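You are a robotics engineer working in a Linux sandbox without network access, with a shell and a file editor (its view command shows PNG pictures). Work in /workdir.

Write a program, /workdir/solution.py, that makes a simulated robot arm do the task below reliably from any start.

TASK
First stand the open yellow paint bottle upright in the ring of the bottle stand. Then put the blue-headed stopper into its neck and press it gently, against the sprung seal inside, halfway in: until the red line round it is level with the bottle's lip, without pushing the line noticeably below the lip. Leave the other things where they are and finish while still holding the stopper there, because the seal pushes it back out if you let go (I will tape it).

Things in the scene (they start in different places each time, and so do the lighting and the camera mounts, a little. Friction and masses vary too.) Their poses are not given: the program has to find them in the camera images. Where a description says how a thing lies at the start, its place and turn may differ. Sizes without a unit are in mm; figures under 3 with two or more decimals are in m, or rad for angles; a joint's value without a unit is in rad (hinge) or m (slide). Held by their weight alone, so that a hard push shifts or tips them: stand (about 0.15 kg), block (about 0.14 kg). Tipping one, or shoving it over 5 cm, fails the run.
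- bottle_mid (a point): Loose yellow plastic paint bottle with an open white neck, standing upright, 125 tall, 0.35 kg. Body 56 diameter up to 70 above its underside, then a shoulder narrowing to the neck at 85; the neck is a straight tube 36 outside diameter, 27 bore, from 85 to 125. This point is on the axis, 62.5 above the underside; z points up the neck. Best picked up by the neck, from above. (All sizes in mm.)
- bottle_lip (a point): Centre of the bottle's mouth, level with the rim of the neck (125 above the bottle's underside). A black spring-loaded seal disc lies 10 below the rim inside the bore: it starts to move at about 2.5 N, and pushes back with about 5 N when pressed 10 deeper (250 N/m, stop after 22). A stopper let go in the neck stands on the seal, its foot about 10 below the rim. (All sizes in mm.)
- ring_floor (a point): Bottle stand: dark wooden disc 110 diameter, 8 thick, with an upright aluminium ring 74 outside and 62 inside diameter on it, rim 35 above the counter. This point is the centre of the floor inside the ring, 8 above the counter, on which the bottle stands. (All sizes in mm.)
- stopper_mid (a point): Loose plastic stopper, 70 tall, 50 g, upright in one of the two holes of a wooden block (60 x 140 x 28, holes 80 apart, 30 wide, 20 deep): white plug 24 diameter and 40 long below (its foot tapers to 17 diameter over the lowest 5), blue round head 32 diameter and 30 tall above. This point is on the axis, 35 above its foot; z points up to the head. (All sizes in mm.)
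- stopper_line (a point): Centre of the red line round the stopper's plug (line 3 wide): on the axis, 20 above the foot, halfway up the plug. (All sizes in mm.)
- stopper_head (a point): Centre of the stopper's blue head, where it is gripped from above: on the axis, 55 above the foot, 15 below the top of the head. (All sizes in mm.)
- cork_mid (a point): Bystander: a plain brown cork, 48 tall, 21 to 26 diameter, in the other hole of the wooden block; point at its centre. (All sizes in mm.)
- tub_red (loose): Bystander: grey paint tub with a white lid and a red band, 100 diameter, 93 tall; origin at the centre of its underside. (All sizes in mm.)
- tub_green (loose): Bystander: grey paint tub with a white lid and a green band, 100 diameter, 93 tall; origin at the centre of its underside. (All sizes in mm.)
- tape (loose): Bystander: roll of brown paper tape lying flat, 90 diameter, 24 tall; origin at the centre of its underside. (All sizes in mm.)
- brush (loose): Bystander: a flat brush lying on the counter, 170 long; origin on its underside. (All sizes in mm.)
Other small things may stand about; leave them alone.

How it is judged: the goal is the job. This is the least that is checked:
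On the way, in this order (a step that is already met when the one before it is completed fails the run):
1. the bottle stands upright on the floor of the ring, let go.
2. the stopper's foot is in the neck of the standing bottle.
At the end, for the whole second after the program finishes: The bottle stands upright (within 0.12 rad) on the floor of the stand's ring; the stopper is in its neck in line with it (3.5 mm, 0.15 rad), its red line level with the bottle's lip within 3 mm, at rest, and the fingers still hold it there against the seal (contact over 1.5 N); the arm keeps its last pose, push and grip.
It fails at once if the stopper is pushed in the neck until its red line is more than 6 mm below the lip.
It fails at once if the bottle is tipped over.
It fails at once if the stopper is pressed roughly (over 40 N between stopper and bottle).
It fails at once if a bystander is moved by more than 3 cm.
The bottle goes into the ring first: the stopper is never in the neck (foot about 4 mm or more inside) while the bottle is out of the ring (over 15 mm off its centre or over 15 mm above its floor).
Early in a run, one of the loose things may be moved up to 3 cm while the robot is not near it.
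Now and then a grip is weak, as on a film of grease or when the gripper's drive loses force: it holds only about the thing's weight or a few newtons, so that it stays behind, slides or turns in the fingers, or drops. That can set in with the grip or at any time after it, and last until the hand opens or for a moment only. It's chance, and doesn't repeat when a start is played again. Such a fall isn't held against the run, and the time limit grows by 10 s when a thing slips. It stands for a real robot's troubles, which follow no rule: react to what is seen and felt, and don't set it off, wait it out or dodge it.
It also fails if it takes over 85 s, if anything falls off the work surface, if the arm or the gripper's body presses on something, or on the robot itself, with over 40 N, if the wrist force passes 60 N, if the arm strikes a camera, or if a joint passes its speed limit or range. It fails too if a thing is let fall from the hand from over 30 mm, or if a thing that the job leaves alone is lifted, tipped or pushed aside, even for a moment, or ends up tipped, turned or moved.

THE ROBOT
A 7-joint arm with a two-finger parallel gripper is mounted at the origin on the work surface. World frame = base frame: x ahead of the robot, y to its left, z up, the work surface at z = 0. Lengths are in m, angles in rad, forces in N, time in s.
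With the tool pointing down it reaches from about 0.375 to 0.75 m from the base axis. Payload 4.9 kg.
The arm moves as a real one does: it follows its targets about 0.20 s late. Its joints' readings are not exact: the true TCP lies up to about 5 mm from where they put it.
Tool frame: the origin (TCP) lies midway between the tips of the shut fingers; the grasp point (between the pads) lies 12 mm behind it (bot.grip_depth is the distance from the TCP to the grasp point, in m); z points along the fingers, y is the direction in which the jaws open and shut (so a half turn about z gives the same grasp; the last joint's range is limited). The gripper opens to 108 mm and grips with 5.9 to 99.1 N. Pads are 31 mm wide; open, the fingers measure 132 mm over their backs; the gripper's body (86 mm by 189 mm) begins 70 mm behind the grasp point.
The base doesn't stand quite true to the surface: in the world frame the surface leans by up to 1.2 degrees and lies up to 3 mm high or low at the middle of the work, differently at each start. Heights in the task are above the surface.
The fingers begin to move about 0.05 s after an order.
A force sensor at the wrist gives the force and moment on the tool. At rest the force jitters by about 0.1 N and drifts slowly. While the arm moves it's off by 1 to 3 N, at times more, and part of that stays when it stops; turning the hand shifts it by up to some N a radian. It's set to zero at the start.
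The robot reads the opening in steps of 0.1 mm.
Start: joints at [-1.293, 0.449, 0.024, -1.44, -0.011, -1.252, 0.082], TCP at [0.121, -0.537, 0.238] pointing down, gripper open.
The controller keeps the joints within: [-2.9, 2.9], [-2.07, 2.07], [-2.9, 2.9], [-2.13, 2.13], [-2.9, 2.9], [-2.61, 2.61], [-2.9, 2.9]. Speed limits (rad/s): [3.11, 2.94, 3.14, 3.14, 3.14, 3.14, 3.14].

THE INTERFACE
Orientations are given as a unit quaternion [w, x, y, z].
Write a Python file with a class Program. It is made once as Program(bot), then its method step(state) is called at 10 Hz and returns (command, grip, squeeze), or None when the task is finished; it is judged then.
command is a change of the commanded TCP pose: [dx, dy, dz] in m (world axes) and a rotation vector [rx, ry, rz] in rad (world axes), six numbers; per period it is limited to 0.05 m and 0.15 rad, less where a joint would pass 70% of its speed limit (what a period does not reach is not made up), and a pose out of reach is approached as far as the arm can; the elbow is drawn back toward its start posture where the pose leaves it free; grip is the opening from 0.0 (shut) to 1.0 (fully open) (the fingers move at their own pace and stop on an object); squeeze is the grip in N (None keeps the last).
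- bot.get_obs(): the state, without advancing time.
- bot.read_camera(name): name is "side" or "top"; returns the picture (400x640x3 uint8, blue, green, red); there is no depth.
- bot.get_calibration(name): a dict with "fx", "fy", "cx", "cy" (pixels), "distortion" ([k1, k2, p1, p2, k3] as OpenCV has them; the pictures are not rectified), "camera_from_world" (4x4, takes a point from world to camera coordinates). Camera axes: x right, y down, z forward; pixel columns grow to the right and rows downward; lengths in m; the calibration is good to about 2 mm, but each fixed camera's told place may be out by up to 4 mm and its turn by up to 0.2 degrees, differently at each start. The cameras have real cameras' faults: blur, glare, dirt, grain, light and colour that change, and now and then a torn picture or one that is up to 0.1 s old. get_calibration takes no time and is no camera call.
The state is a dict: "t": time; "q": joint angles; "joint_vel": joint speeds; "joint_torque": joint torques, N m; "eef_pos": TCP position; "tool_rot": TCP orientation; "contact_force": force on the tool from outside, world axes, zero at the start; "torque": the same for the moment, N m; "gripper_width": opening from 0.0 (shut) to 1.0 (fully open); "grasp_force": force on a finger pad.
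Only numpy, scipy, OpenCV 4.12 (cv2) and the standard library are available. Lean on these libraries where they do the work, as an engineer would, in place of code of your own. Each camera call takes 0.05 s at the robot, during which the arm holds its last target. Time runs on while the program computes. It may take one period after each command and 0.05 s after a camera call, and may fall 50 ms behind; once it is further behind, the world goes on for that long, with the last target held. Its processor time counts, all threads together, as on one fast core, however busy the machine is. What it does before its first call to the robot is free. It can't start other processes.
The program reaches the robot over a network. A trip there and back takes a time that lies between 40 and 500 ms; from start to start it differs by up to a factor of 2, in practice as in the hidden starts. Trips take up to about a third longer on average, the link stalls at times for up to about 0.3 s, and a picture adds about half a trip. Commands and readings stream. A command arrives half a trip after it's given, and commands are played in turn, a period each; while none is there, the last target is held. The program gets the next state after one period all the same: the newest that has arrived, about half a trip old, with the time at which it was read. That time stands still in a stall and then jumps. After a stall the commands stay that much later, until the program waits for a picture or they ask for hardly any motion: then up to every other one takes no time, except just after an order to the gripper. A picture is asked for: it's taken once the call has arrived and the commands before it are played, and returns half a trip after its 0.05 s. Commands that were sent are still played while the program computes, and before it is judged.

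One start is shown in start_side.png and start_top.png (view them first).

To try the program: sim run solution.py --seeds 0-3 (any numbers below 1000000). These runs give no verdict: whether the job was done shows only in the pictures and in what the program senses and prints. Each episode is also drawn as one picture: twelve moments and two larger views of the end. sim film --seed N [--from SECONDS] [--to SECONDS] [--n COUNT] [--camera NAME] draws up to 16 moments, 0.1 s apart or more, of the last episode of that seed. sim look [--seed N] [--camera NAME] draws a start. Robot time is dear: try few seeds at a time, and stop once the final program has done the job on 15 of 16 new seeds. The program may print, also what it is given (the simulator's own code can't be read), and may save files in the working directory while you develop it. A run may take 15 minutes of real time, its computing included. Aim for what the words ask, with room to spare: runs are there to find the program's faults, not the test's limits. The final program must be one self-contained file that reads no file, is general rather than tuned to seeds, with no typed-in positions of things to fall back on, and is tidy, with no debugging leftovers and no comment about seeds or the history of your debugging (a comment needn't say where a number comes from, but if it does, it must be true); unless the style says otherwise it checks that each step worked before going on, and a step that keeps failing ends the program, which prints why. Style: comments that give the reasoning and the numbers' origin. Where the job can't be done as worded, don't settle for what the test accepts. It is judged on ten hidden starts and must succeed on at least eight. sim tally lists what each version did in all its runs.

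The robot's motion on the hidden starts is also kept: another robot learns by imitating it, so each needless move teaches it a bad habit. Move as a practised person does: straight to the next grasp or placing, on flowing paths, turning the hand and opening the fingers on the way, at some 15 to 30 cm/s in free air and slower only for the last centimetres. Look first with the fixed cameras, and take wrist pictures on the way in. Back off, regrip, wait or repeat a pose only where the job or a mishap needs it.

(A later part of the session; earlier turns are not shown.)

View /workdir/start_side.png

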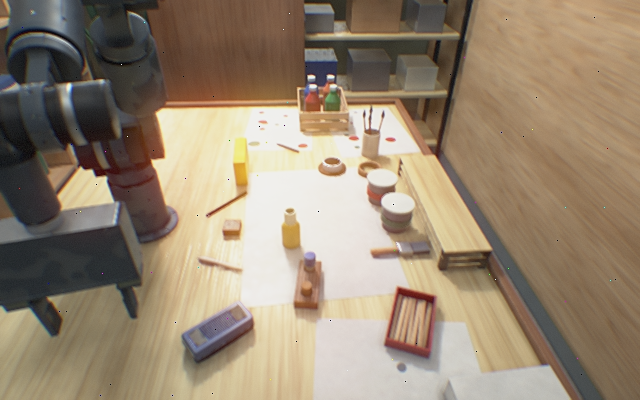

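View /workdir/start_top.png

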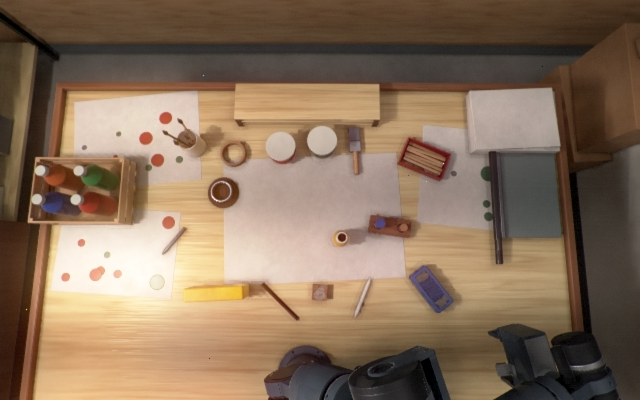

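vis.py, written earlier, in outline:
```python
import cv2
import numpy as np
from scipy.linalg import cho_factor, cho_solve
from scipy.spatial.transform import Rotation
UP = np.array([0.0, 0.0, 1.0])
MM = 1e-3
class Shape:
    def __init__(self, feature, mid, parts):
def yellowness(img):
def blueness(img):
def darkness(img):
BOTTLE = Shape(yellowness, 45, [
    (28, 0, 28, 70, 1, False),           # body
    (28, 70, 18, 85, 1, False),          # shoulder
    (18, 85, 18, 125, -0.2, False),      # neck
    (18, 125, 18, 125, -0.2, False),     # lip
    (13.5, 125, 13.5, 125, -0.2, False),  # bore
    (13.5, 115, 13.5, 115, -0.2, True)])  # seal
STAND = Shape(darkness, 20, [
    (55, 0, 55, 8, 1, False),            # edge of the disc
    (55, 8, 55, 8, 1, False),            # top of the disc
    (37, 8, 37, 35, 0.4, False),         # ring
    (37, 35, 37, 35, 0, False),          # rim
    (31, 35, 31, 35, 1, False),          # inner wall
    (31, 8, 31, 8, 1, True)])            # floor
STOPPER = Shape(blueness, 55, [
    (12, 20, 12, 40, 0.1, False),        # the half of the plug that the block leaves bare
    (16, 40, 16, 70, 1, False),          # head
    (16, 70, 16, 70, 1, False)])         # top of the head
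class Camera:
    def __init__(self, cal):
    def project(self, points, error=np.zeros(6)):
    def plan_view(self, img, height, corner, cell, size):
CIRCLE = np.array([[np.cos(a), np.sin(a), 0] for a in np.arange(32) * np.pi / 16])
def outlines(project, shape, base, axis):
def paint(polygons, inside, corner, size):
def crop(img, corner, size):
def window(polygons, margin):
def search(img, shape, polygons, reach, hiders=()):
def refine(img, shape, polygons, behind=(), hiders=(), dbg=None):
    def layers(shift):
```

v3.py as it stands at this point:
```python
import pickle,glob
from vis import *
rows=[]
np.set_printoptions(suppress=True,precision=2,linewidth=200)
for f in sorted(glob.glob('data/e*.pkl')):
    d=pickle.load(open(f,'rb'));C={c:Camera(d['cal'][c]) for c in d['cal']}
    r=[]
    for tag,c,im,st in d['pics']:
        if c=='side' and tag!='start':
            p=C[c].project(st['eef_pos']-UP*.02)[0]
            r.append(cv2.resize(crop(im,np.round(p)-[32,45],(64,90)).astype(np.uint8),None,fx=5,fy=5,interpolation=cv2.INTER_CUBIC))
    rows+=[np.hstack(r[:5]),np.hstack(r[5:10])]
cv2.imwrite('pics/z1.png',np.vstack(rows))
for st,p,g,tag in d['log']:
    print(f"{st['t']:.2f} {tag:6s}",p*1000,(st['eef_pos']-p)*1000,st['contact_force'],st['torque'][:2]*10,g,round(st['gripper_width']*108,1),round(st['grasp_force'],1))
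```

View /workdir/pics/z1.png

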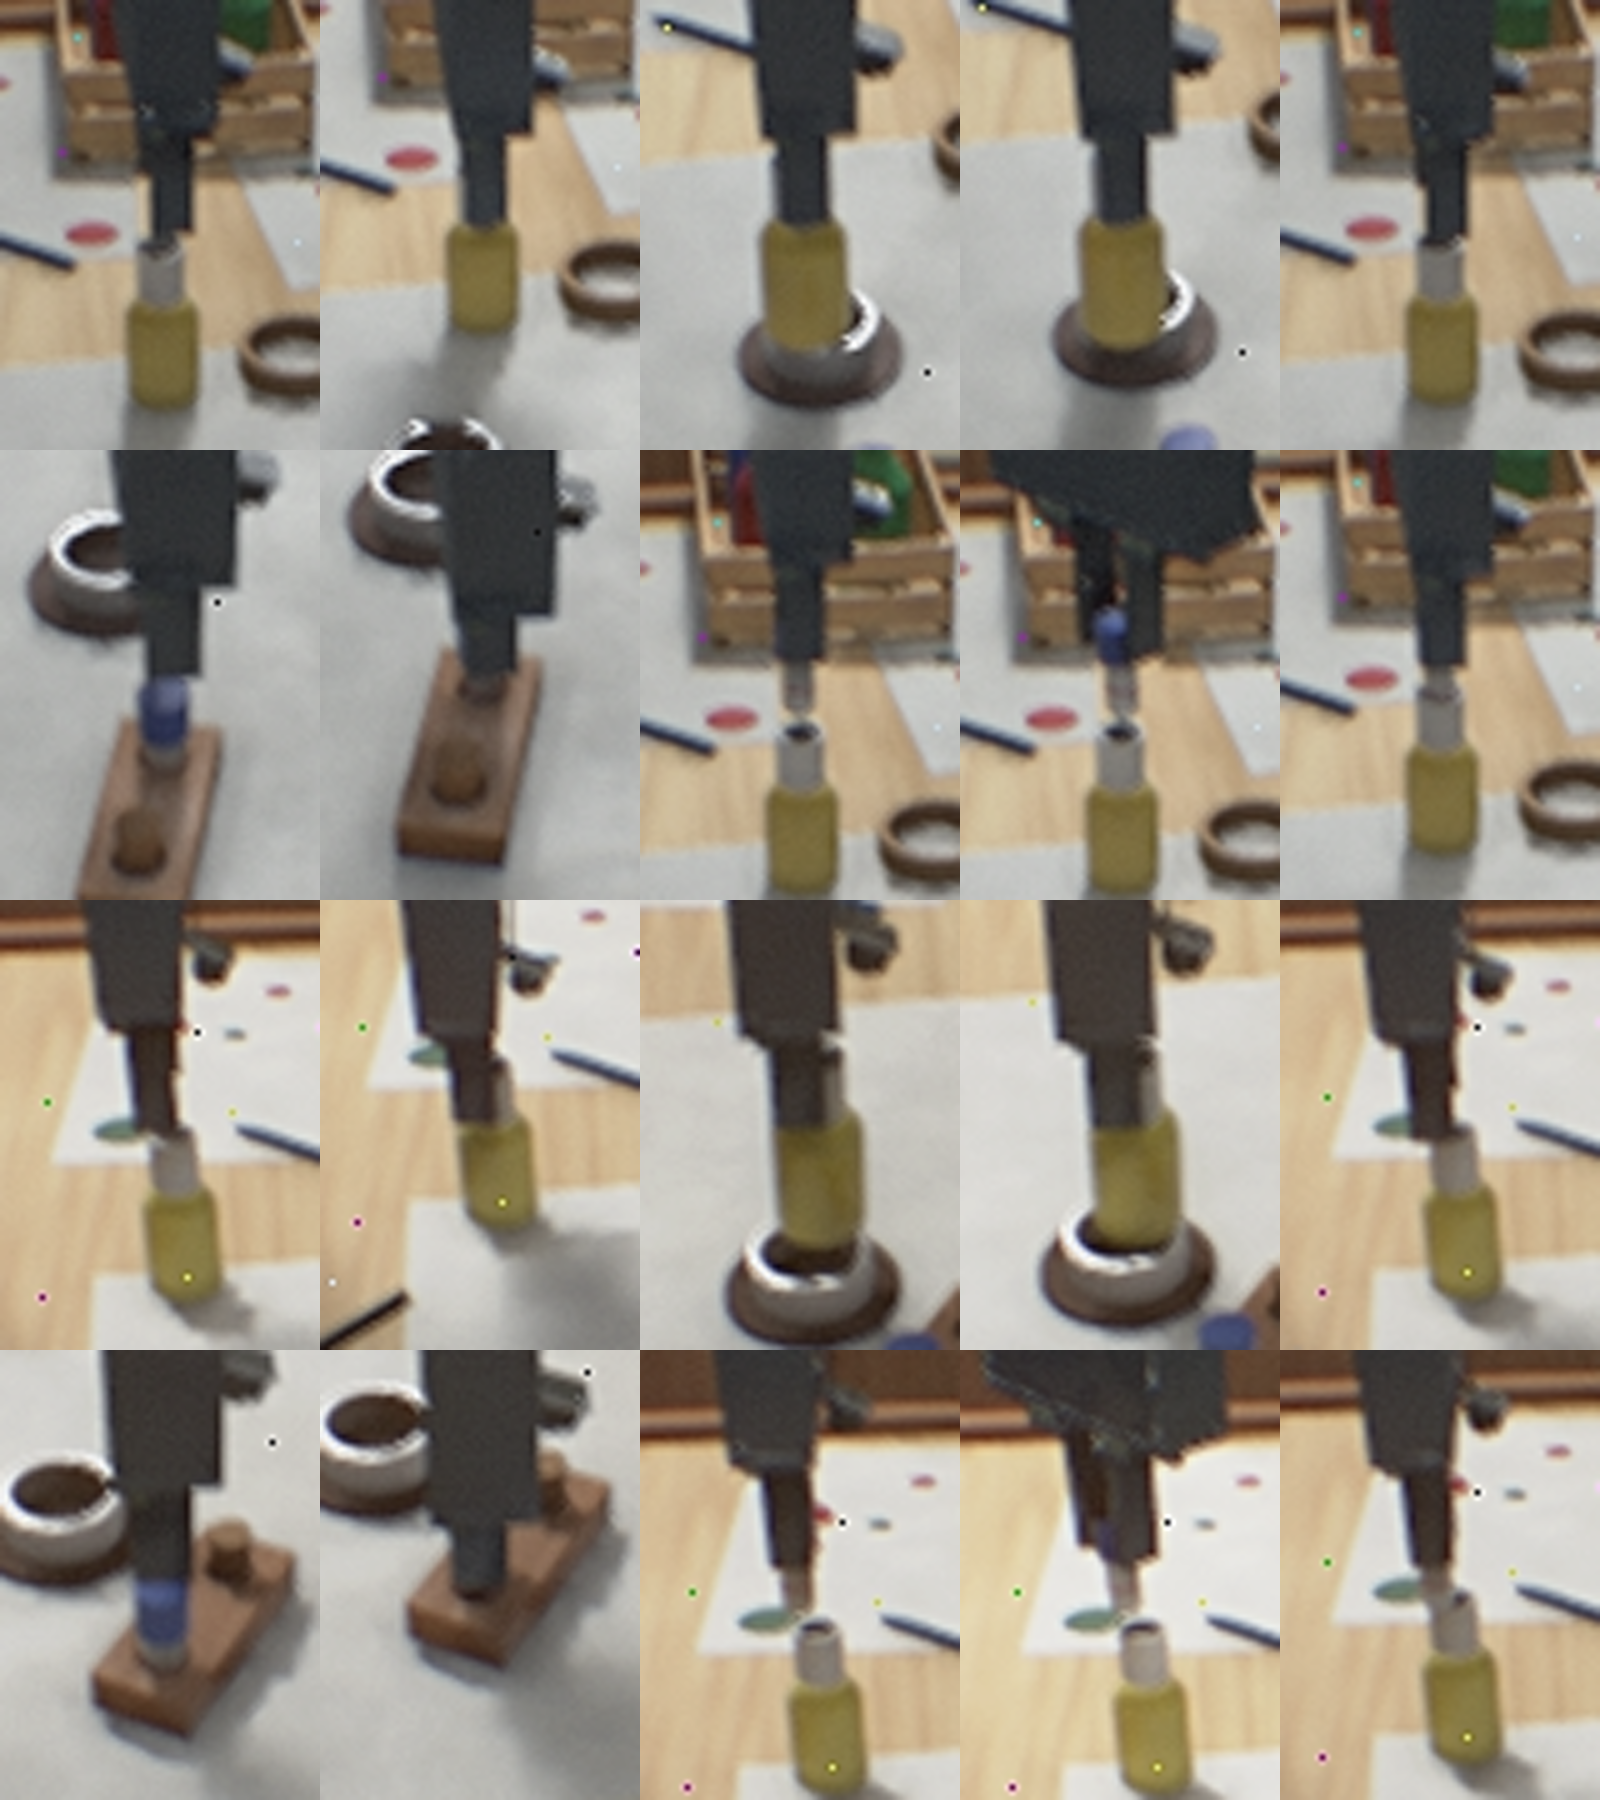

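```bash
cd /workdir; sed -n '215,400p' out.txt | grep -E "close2|press" | cut -c1-140; cat > v4.py <<'E'
import pickle,glob
from vis import *
P.update(gamma=2,blur=.75)
np.set_printoptions(suppress=True,precision=2,linewidth=200)
def box(st,lo,hi):
    R=Rotation.from_quat(st['tool_rot'],scalar_first=True)
    return st['eef_pos']+R.apply(np.array(np.meshgrid(*zip(lo,hi))).reshape(3,-1).T*MM)
rows=[]
for f in sorted(glob.glob('data/e*.pkl')):
    d=pickle.load(open(f,'rb'));C={c:Camera(d['cal'][c]) for c in d['cal']};c=C['side'];r=[]
    for tag,cn,im,st in d['pics']:
        if cn!='side':continue
        w=st['gripper_width']*54
        H=[c.project(box(st,(-15.5,s*w,-82),(15.5,s*(w+12),0))) for s in(1,-1)]+[c.project(box(st,(-30,-94.5,-160),(30,94.5,-82)))]
        if tag in('start','hoverB','gripB','hoverS','touch'):
            b=d['pos']['bottle'] if tag in('start','hoverB') else st['eef_pos']-UP*.097
            pol=outlines(c.project,BOTTLE,b,UP);s0,k=search(im,BOTTLE,pol,12,H);s1,cov=refine(im,BOTTLE,pol+s0,hiders=H)
            print(tag,s0+s1,k,np.sqrt(np.diag(cov)),st['eef_pos']*1000)
        if tag in('hoverB','gripB','hoverT','hoverN40'):
            p=np.round(c.project(st['eef_pos']+UP*.02)[0])-[32,45]
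            t=cv2.resize(crop(im,p,(64,90)).astype(np.uint8),None,fx=6,fy=6,interpolation=cv2.INTER_CUBIC)
            for h in H: cv2.polylines(t,[cv2.convexHull(np.int32((h-p+.5)*6))],True,(0,255,0))
            r.append(t)
    rows.append(np.hstack(r))
cv2.imwrite('pics/z1.png',np.vstack(rows))
E
python3 v4.py; sim film --seed 1 --from 0.5 --to 5.5 --n 6 --camera top
```

View /workdir/pics/z1.png

```text
24.36 close2 [ 477.69 -188.79   53.69] [ 0.43 -1.49  0.06] [ 0.64 -1.12  0.  ] [-0.27 -0.13] 0 64.8 0.0
24.48 close2 [ 477.69 -188.79   53.69] [ 0.25 -1.87 -0.01] [ 0.27 -1.26  0.08] [-0.27 -0.  ] 0 58.5 0.0
24.50 close2 [ 477.69 -188.79   53.69] [ 0.19 -1.92 -0.08] [ 0.27 -1.3  -0.06] [-0.21 -0.03] 0 55.7 0.0
24.67 close2 [ 477.69 -188.79   53.69] [ 0.25 -1.52 -0.32] [ 0.26 -0.84  0.17] [-0.48 -0.13] 0 34.1 0.1
24.76 close2 [ 477.69 -188.79   53.69] [ 0.27 -1.46 -0.25] [ 0.05 -0.69 -0.43] [-0.05  0.12] 0 32.2 29.2
32.98 press  [347.59 250.23 192.08] [-0.02 -2.11  0.45] [ 0.34 -0.89 -0.27] [-0.12  0.12] 0 32.2 29.3
33.07 press  [347.59 250.23 191.08] [-0.02 -1.46  2.1 ] [ 0.36 -0.81 -0.16] [-0.14  0.13] 0 32.2 29.3
33.17 press  [347.59 250.23 190.08] [ 0.06 -1.3   3.25] [ 0.58 -0.79 -0.28] [-0.11  0.06] 0 32.2 29.3
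33.27 press  [347.59 250.23 189.08] [ 0.15 -1.33  3.97] [ 0.84 -0.78 -0.33] [-0.2   0.04] 0 32.2 29.3
33.38 press  [347.59 250.23 188.08] [ 0.21 -1.18  4.46] [ 0.58 -0.72 -0.21] [-0.02 -0.11] 0 32.2 29.2
33.48 press  [347.59 250.23 187.08] [ 0.4  -1.32  4.79] [ 0.49 -0.62 -0.37] [ 0. -0.] 0 32.2 29.3
33.58 press  [347.59 250.23 186.08] [ 0.4  -1.56  4.76] [ 0.52 -0.82 -0.67] [-0.04  0.04] 0 32.2 29.3
33.67 press  [347.59 250.23 185.08] [ 0.34 -1.57  4.65] [ 0.6  -1.01 -0.43] [-0.01 -0.02] 0 32.2 29.2
33.77 press  [347.59 250.23 184.08] [ 0.3  -1.57  4.55] [ 0.75 -0.89 -0.68] [-0.06 -0.01] 0 32.2 29.3
33.88 press  [347.59 250.23 183.08] [ 0.28 -1.6   4.43] [ 0.58 -1.16 -0.15] [-0.19  0.03] 0 32.2 29.3
33.97 press  [347.59 250.23 182.08] [ 0.28 -1.59  4.49] [ 0.24 -1.14 -0.35] [-0.06 -0.01] 0 32.2 29.3
34.08 press  [347.59 250.23 181.08] [ 0.27 -1.58  4.38] [ 0.38 -0.88 -0.39] [-0.15  0.06] 0 32.2 29.3
34.16 press  [347.59 250.23 180.08] [ 0.26 -1.61  4.54] [ 0.4  -1.06 -0.19] [-0.09 -0.11] 0 32.2 29.3
34.27 press  [347.59 250.23 179.08] [ 0.26 -1.62  4.44] [ 0.53 -1.09 -0.46] [-0.1  -0.12] 0 32.2 29.3
34.37 press  [347.59 250.23 178.08] [ 0.28 -1.61  4.45] [ 0.78 -1.21 -0.37] [-0.01 -0.13] 0 32.2 29.3
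34.39 press  [347.59 250.23 177.08] [ 0.27 -1.61  5.19] [ 0.48 -1.2  -0.65] [-0.05  0.02] 0 32.2 29.3
34.58 press  [347.59 250.23 176.08] [ 0.27 -1.6   4.36] [ 0.33 -1.17 -0.19] [-0.11  0.05] 0 32.2 29.3
34.67 press  [347.59 250.23 175.08] [ 0.25 -1.61  4.52] [ 0.58 -0.63  0.04] [-0.11  0.02] 0 32.2 29.3
34.77 press  [347.59 250.23 174.08] [ 0.27 -1.59  4.8 ] [ 0.57 -0.75 -0.18] [ 0.07 -0.07] 0 32.2 29.3
34.88 press  [347.59 250.23 173.08] [ 0.28 -1.6   4.91] [ 0.42 -0.55 -0.19] [0.01 0.04] 0 32.2 29.3
34.98 press  [347.59 250.23 172.08] [ 0.27 -1.6   4.92] [ 0.47 -1.04 -0.6 ] [-0.01 -0.  ] 0 32.2 29.3
35.06 press  [347.59 250.23 171.08] [ 0.28 -1.59  5.09] [ 0.57 -0.89 -0.72] [-0.05 -0.17] 0 32.2 29.3
35.17 press  [347.59 250.23 170.08] [ 0.27 -1.58  4.93] [ 0.46 -1.08 -0.63] [0.05 0.07] 0 32.2 29.3
35.27 press  [347.59 250.23 170.08] [ 0.42 -1.66  4.23] [ 0.62 -0.84  8.13] [ 0.92 -0.34] 0 32.2 29.3
35.38 press  [347.59 250.23 170.08] [ 0.87 -1.79  3.94] [ 0.71 -0.35 18.14] [1.56 0.29] 0 32.2 29.3
35.48 press  [347.59 250.23 170.08] [ 1.2  -1.91  3.76] [ 0.61 -0.57 25.72] [ 1.   -0.48] 0 32.0 29.4
35.58 press  [347.59 250.23 170.08] [ 1.59 -2.37  3.44] [ 0.03 -1.76 33.93] [-2.2   1.44] 0 31.9 29.7
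35.67 press  [347.59 250.23 170.08] [ 1.71 -2.67  3.24] [ 0.01 -1.6  40.48] [-2.38  1.79] 0 31.9 29.7
35.77 press  [347.59 250.23 170.08] [ 1.79 -2.83  3.16] [-0.33 -2.1  41.13] [-3.81  2.46] 0 31.7 29.8
35.87 press  [347.59 250.23 170.08] [ 1.82 -2.93  3.12] [-0.76 -3.37 40.6 ] [-7.51  3.27] 0 31.7 29.9
35.97 press  [347.59 250.23 170.08] [ 1.83 -2.97  3.08] [-0.7  -3.14 41.47] [-6.64  3.4 ] 0 31.7 29.9
36.05 press  [347.59 250.23 170.08] [ 1.82 -2.96  3.09] [-0.7  -3.19 41.46] [-6.54  3.26] 0 31.7 29.9
36.17 press  [347.59 250.23 170.08] [ 1.81 -2.98  3.08] [-0.67 -3.15 41.57] [-6.59  3.26] 0 31.7 29.9
start [-0.5   0.14] 0.894608199596405 [0.03 0.04] [ 120.98 -536.28  237.97]
hoverB [-0.55  0.37] 0.905720055103302 [0.03 0.06] [543.61 234.69 164.38]
gripB [-0.44  0.09] 0.8941348791122437 [0.03 0.06] [542.9  237.43 102.24]
hoverS [-0.05 -0.2 ] 0.9132893681526184 [0.03 0.08] [489.15   7.44 145.99]
touch [-0.12 -0.86] 0.9212123155593872 [0.03 0.07] [491.04   7.43 132.78]
start [-0.75  0.13] 0.9121307134628296 [0.03 0.05] [ 121.04 -536.49  238.44]
hoverB [ 2.04 -1.69] 0.9080356955528259 [0.03 0.06] [349.75 246.56 166.1 ]
gripB [ 1.92 -1.4 ] 0.8448584675788879 [0.04 0.1 ] [347.97 248.83 102.94]
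hoverS [ 2.34 -2.16] 0.8457022905349731 [0.03 0.09] [423.41 -47.79 145.47]
touch [ 2.32 -2.  ] 0.8509693145751953 [0.04 0.08] [423.55 -48.8  132.28]
picture: /workdir/pics/part_0_1.png
```

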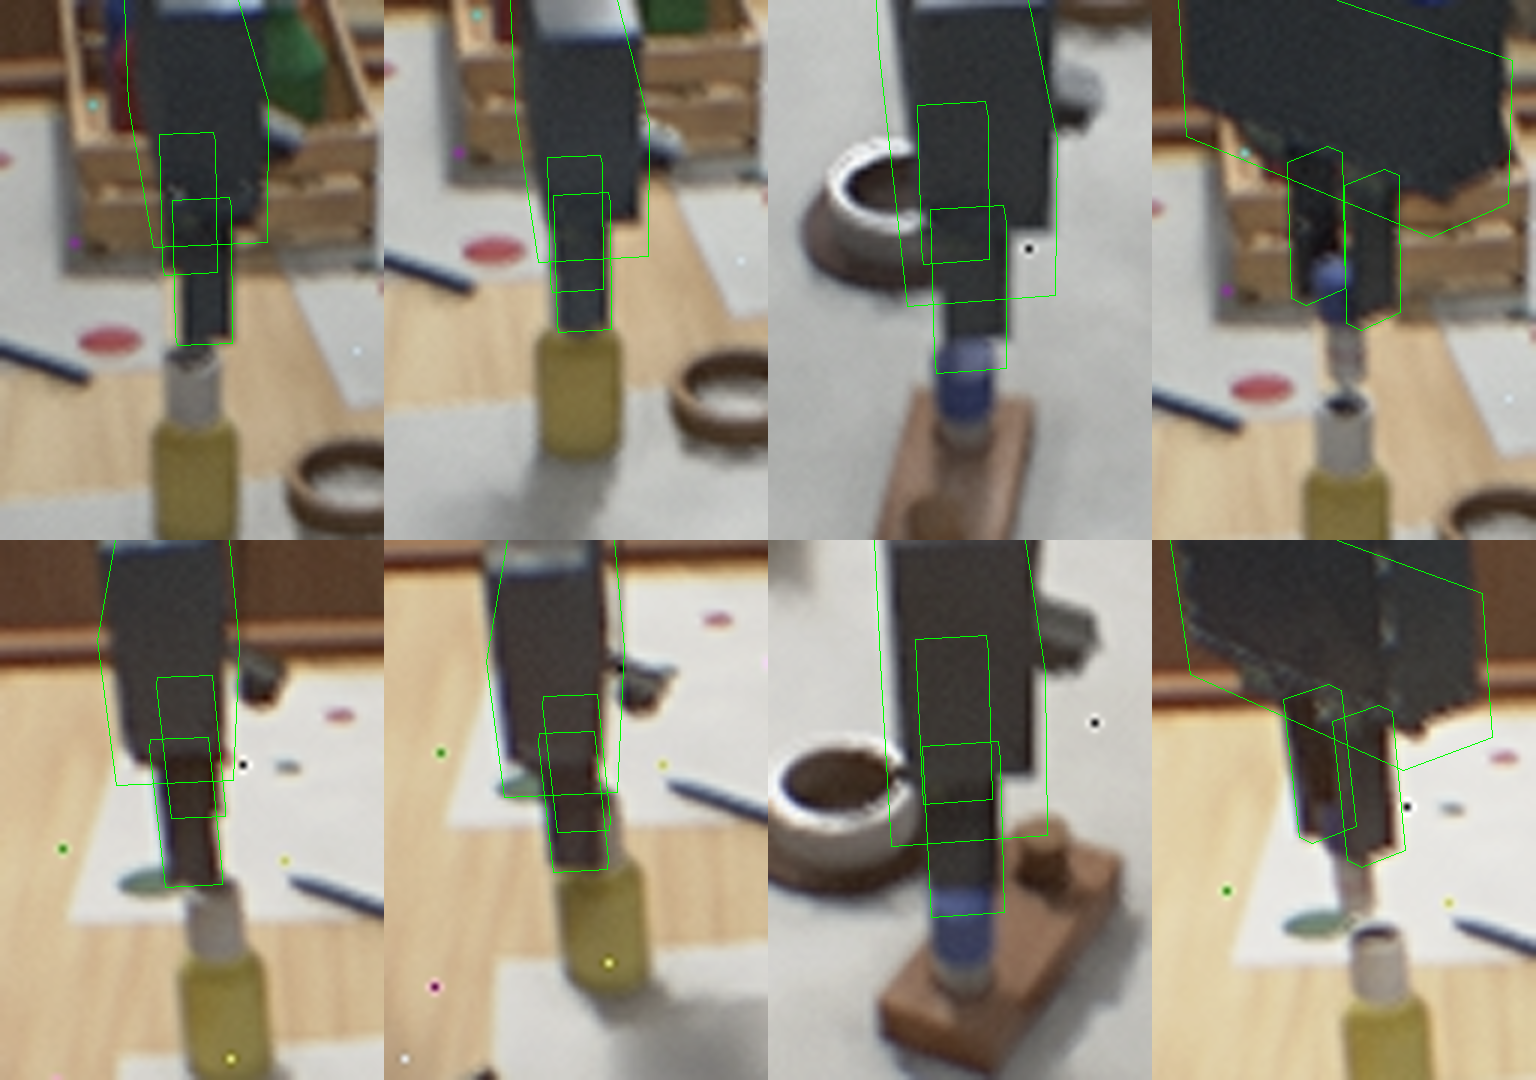

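```bash
cd /workdir; cat > v5.py <<'E'
import pickle,glob
from vis import *
np.set_printoptions(suppress=True,precision=2,linewidth=200)
d=pickle.load(open(sorted(glob.glob('data/e*.pkl'))[0],'rb'))
for st,p,g,tag in d['log'][-50:]:
    if tag=='press':print(f"{st['t']:.2f}",round(st['eef_pos'][2]*1000,1),st['contact_force'])
c=Camera(d['cal']['top'])
for tag,cn,im,st in d['pics']:
    if cn=='top' and tag in('start','placed'): print(tag,candidates(c,im,'stand')[0])
out=[]
for f in sorted(glob.glob('data/p*.pkl')):
    d=pickle.load(open(f,'rb'));c=Camera(d['cal']['top']);im=d['im']['top'][0]
    cell=.004;pl=c.plan_view(im,.093,[.2,-.62],cell,(160,310))
    g=cv2.GaussianBlur(darkness(pl.astype(np.float32)),(0,0),.7)
    gr=cv2.Sobel(g,-1,1,0)+1j*cv2.Sobel(g,-1,0,1);e=gr**2/(abs(gr)**2+.1**2)
    y,x=np.mgrid[-15:16,-15:16];k=np.exp(-(np.hypot(x,y)-12.5)**2/1.);k=k/k.sum()*np.exp(2j*np.arctan2(y,x))
    s=cv2.filter2D(e.real,-1,k.real)+cv2.filter2D(e.imag,-1,k.imag)
    r,cc=np.nonzero(s==cv2.dilate(s,np.ones((21,21))));o=np.argsort(-s[r,cc])[:6];print(s[r,cc][o])
    for i in o:
        if s[r[i],cc[i]]>.45: cv2.circle(pl,(int(cc[i]),int(r[i])),12,(0,0,255))
    out.append(pl)
cv2.imwrite('pics/z1.png',np.hstack(out))
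E
python3 v5.py
```

View /workdir/pics/z1.png

```text
31.98 190.6 [-0.27 -0.08 -1.18]
32.09 191.7 [-0.41 -0.44 -0.79]
32.19 192.6 [-0.11  0.05 -0.6 ]
32.28 192.7 [-0.18 -0.08 -0.41]
32.39 191.8 [-0.28  0.02 -0.59]
32.48 190.8 [-0.78 -0.22 -0.43]
32.57 189.8 [-0.57 -0.36 -0.51]
32.67 188.8 [-0.52 -0.35 -0.55]
32.77 187.9 [-0.31 -0.3  -0.22]
32.87 186.9 [-0.5  -0.13 -0.47]
32.97 185.8 [-0.5  -0.01 -0.47]
33.08 184.5 [-0.53 -0.27 -0.37]
33.19 183.4 [-0.35 -0.38 -0.68]
33.29 182.4 [-0.42 -0.26 -0.55]
33.39 181.4 [-0.37 -0.14 -0.62]
33.48 180.6 [-0.38 -0.24 -0.43]
33.58 179.5 [-0.53 -0.05 -0.38]
33.68 178.5 [-0.5  -0.46 -0.48]
33.77 177.5 [-0.34 -0.29 -0.2 ]
33.89 176.4 [-0.69 -0.42 -0.42]
33.99 175.4 [-0.14 -0.66 -0.69]
34.08 174.5 [ 0.1  -0.05 -0.4 ]
34.19 173.4 [-0.23 -0.23 -0.59]
34.29 172.4 [ 0.08 -0.33 -0.41]
34.39 171.4 [-0.29 -0.06 -0.67]
34.47 170.6 [-0.01 -0.27 -0.73]
34.59 169.4 [-0.41  0.13 -0.68]
34.69 168.4 [-0.34 -0.02 -0.99]
34.78 167.5 [-0.43 -0.42  1.86]
34.88 166.8 [-0.48 -0.31  2.32]
34.97 165.9 [-0.66  0.01  2.2 ]
35.09 164.5 [-0.37 -0.05  2.56]
35.18 163.6 [-0.36  0.26  2.54]
35.27 162.7 [0.05 0.09 3.26]
35.38 161.5 [-0.22  0.27  3.44]
35.49 160.5 [-0.2   0.4   3.61]
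35.59 159.6 [-0.33  0.32  3.62]
35.69 159.3 [0.1  0.45 3.61]
35.78 159.2 [0.1  0.59 3.89]
35.89 159.2 [0.12 0.57 3.82]
35.99 159.1 [0.19 0.63 3.83]
36.09 159.1 [0.   0.75 3.79]
36.18 159.1 [0.02 0.76 3.77]
start (array([0.49, 0.01]), np.float32(0.8575907))
placed (array([0.5 , 0.03]), np.float32(0.868612))
[0.98 0.93 0.86 0.73 0.58 0.55]
[0.97 0.94 0.92 0.88 0.61 0.45]
[0.97 0.9  0.88 0.86 0.52 0.48]
[0.99 0.97 0.96 0.87 0.53 0.5 ]
[0.97 0.91 0.85 0.83 0.5  0.46]
[0.96 0.95 0.91 0.86 0.52 0.47]
[0.97 0.95 0.92 0.83 0.54 0.5 ]
[0.92 0.88 0.88 0.85 0.57 0.55]
```

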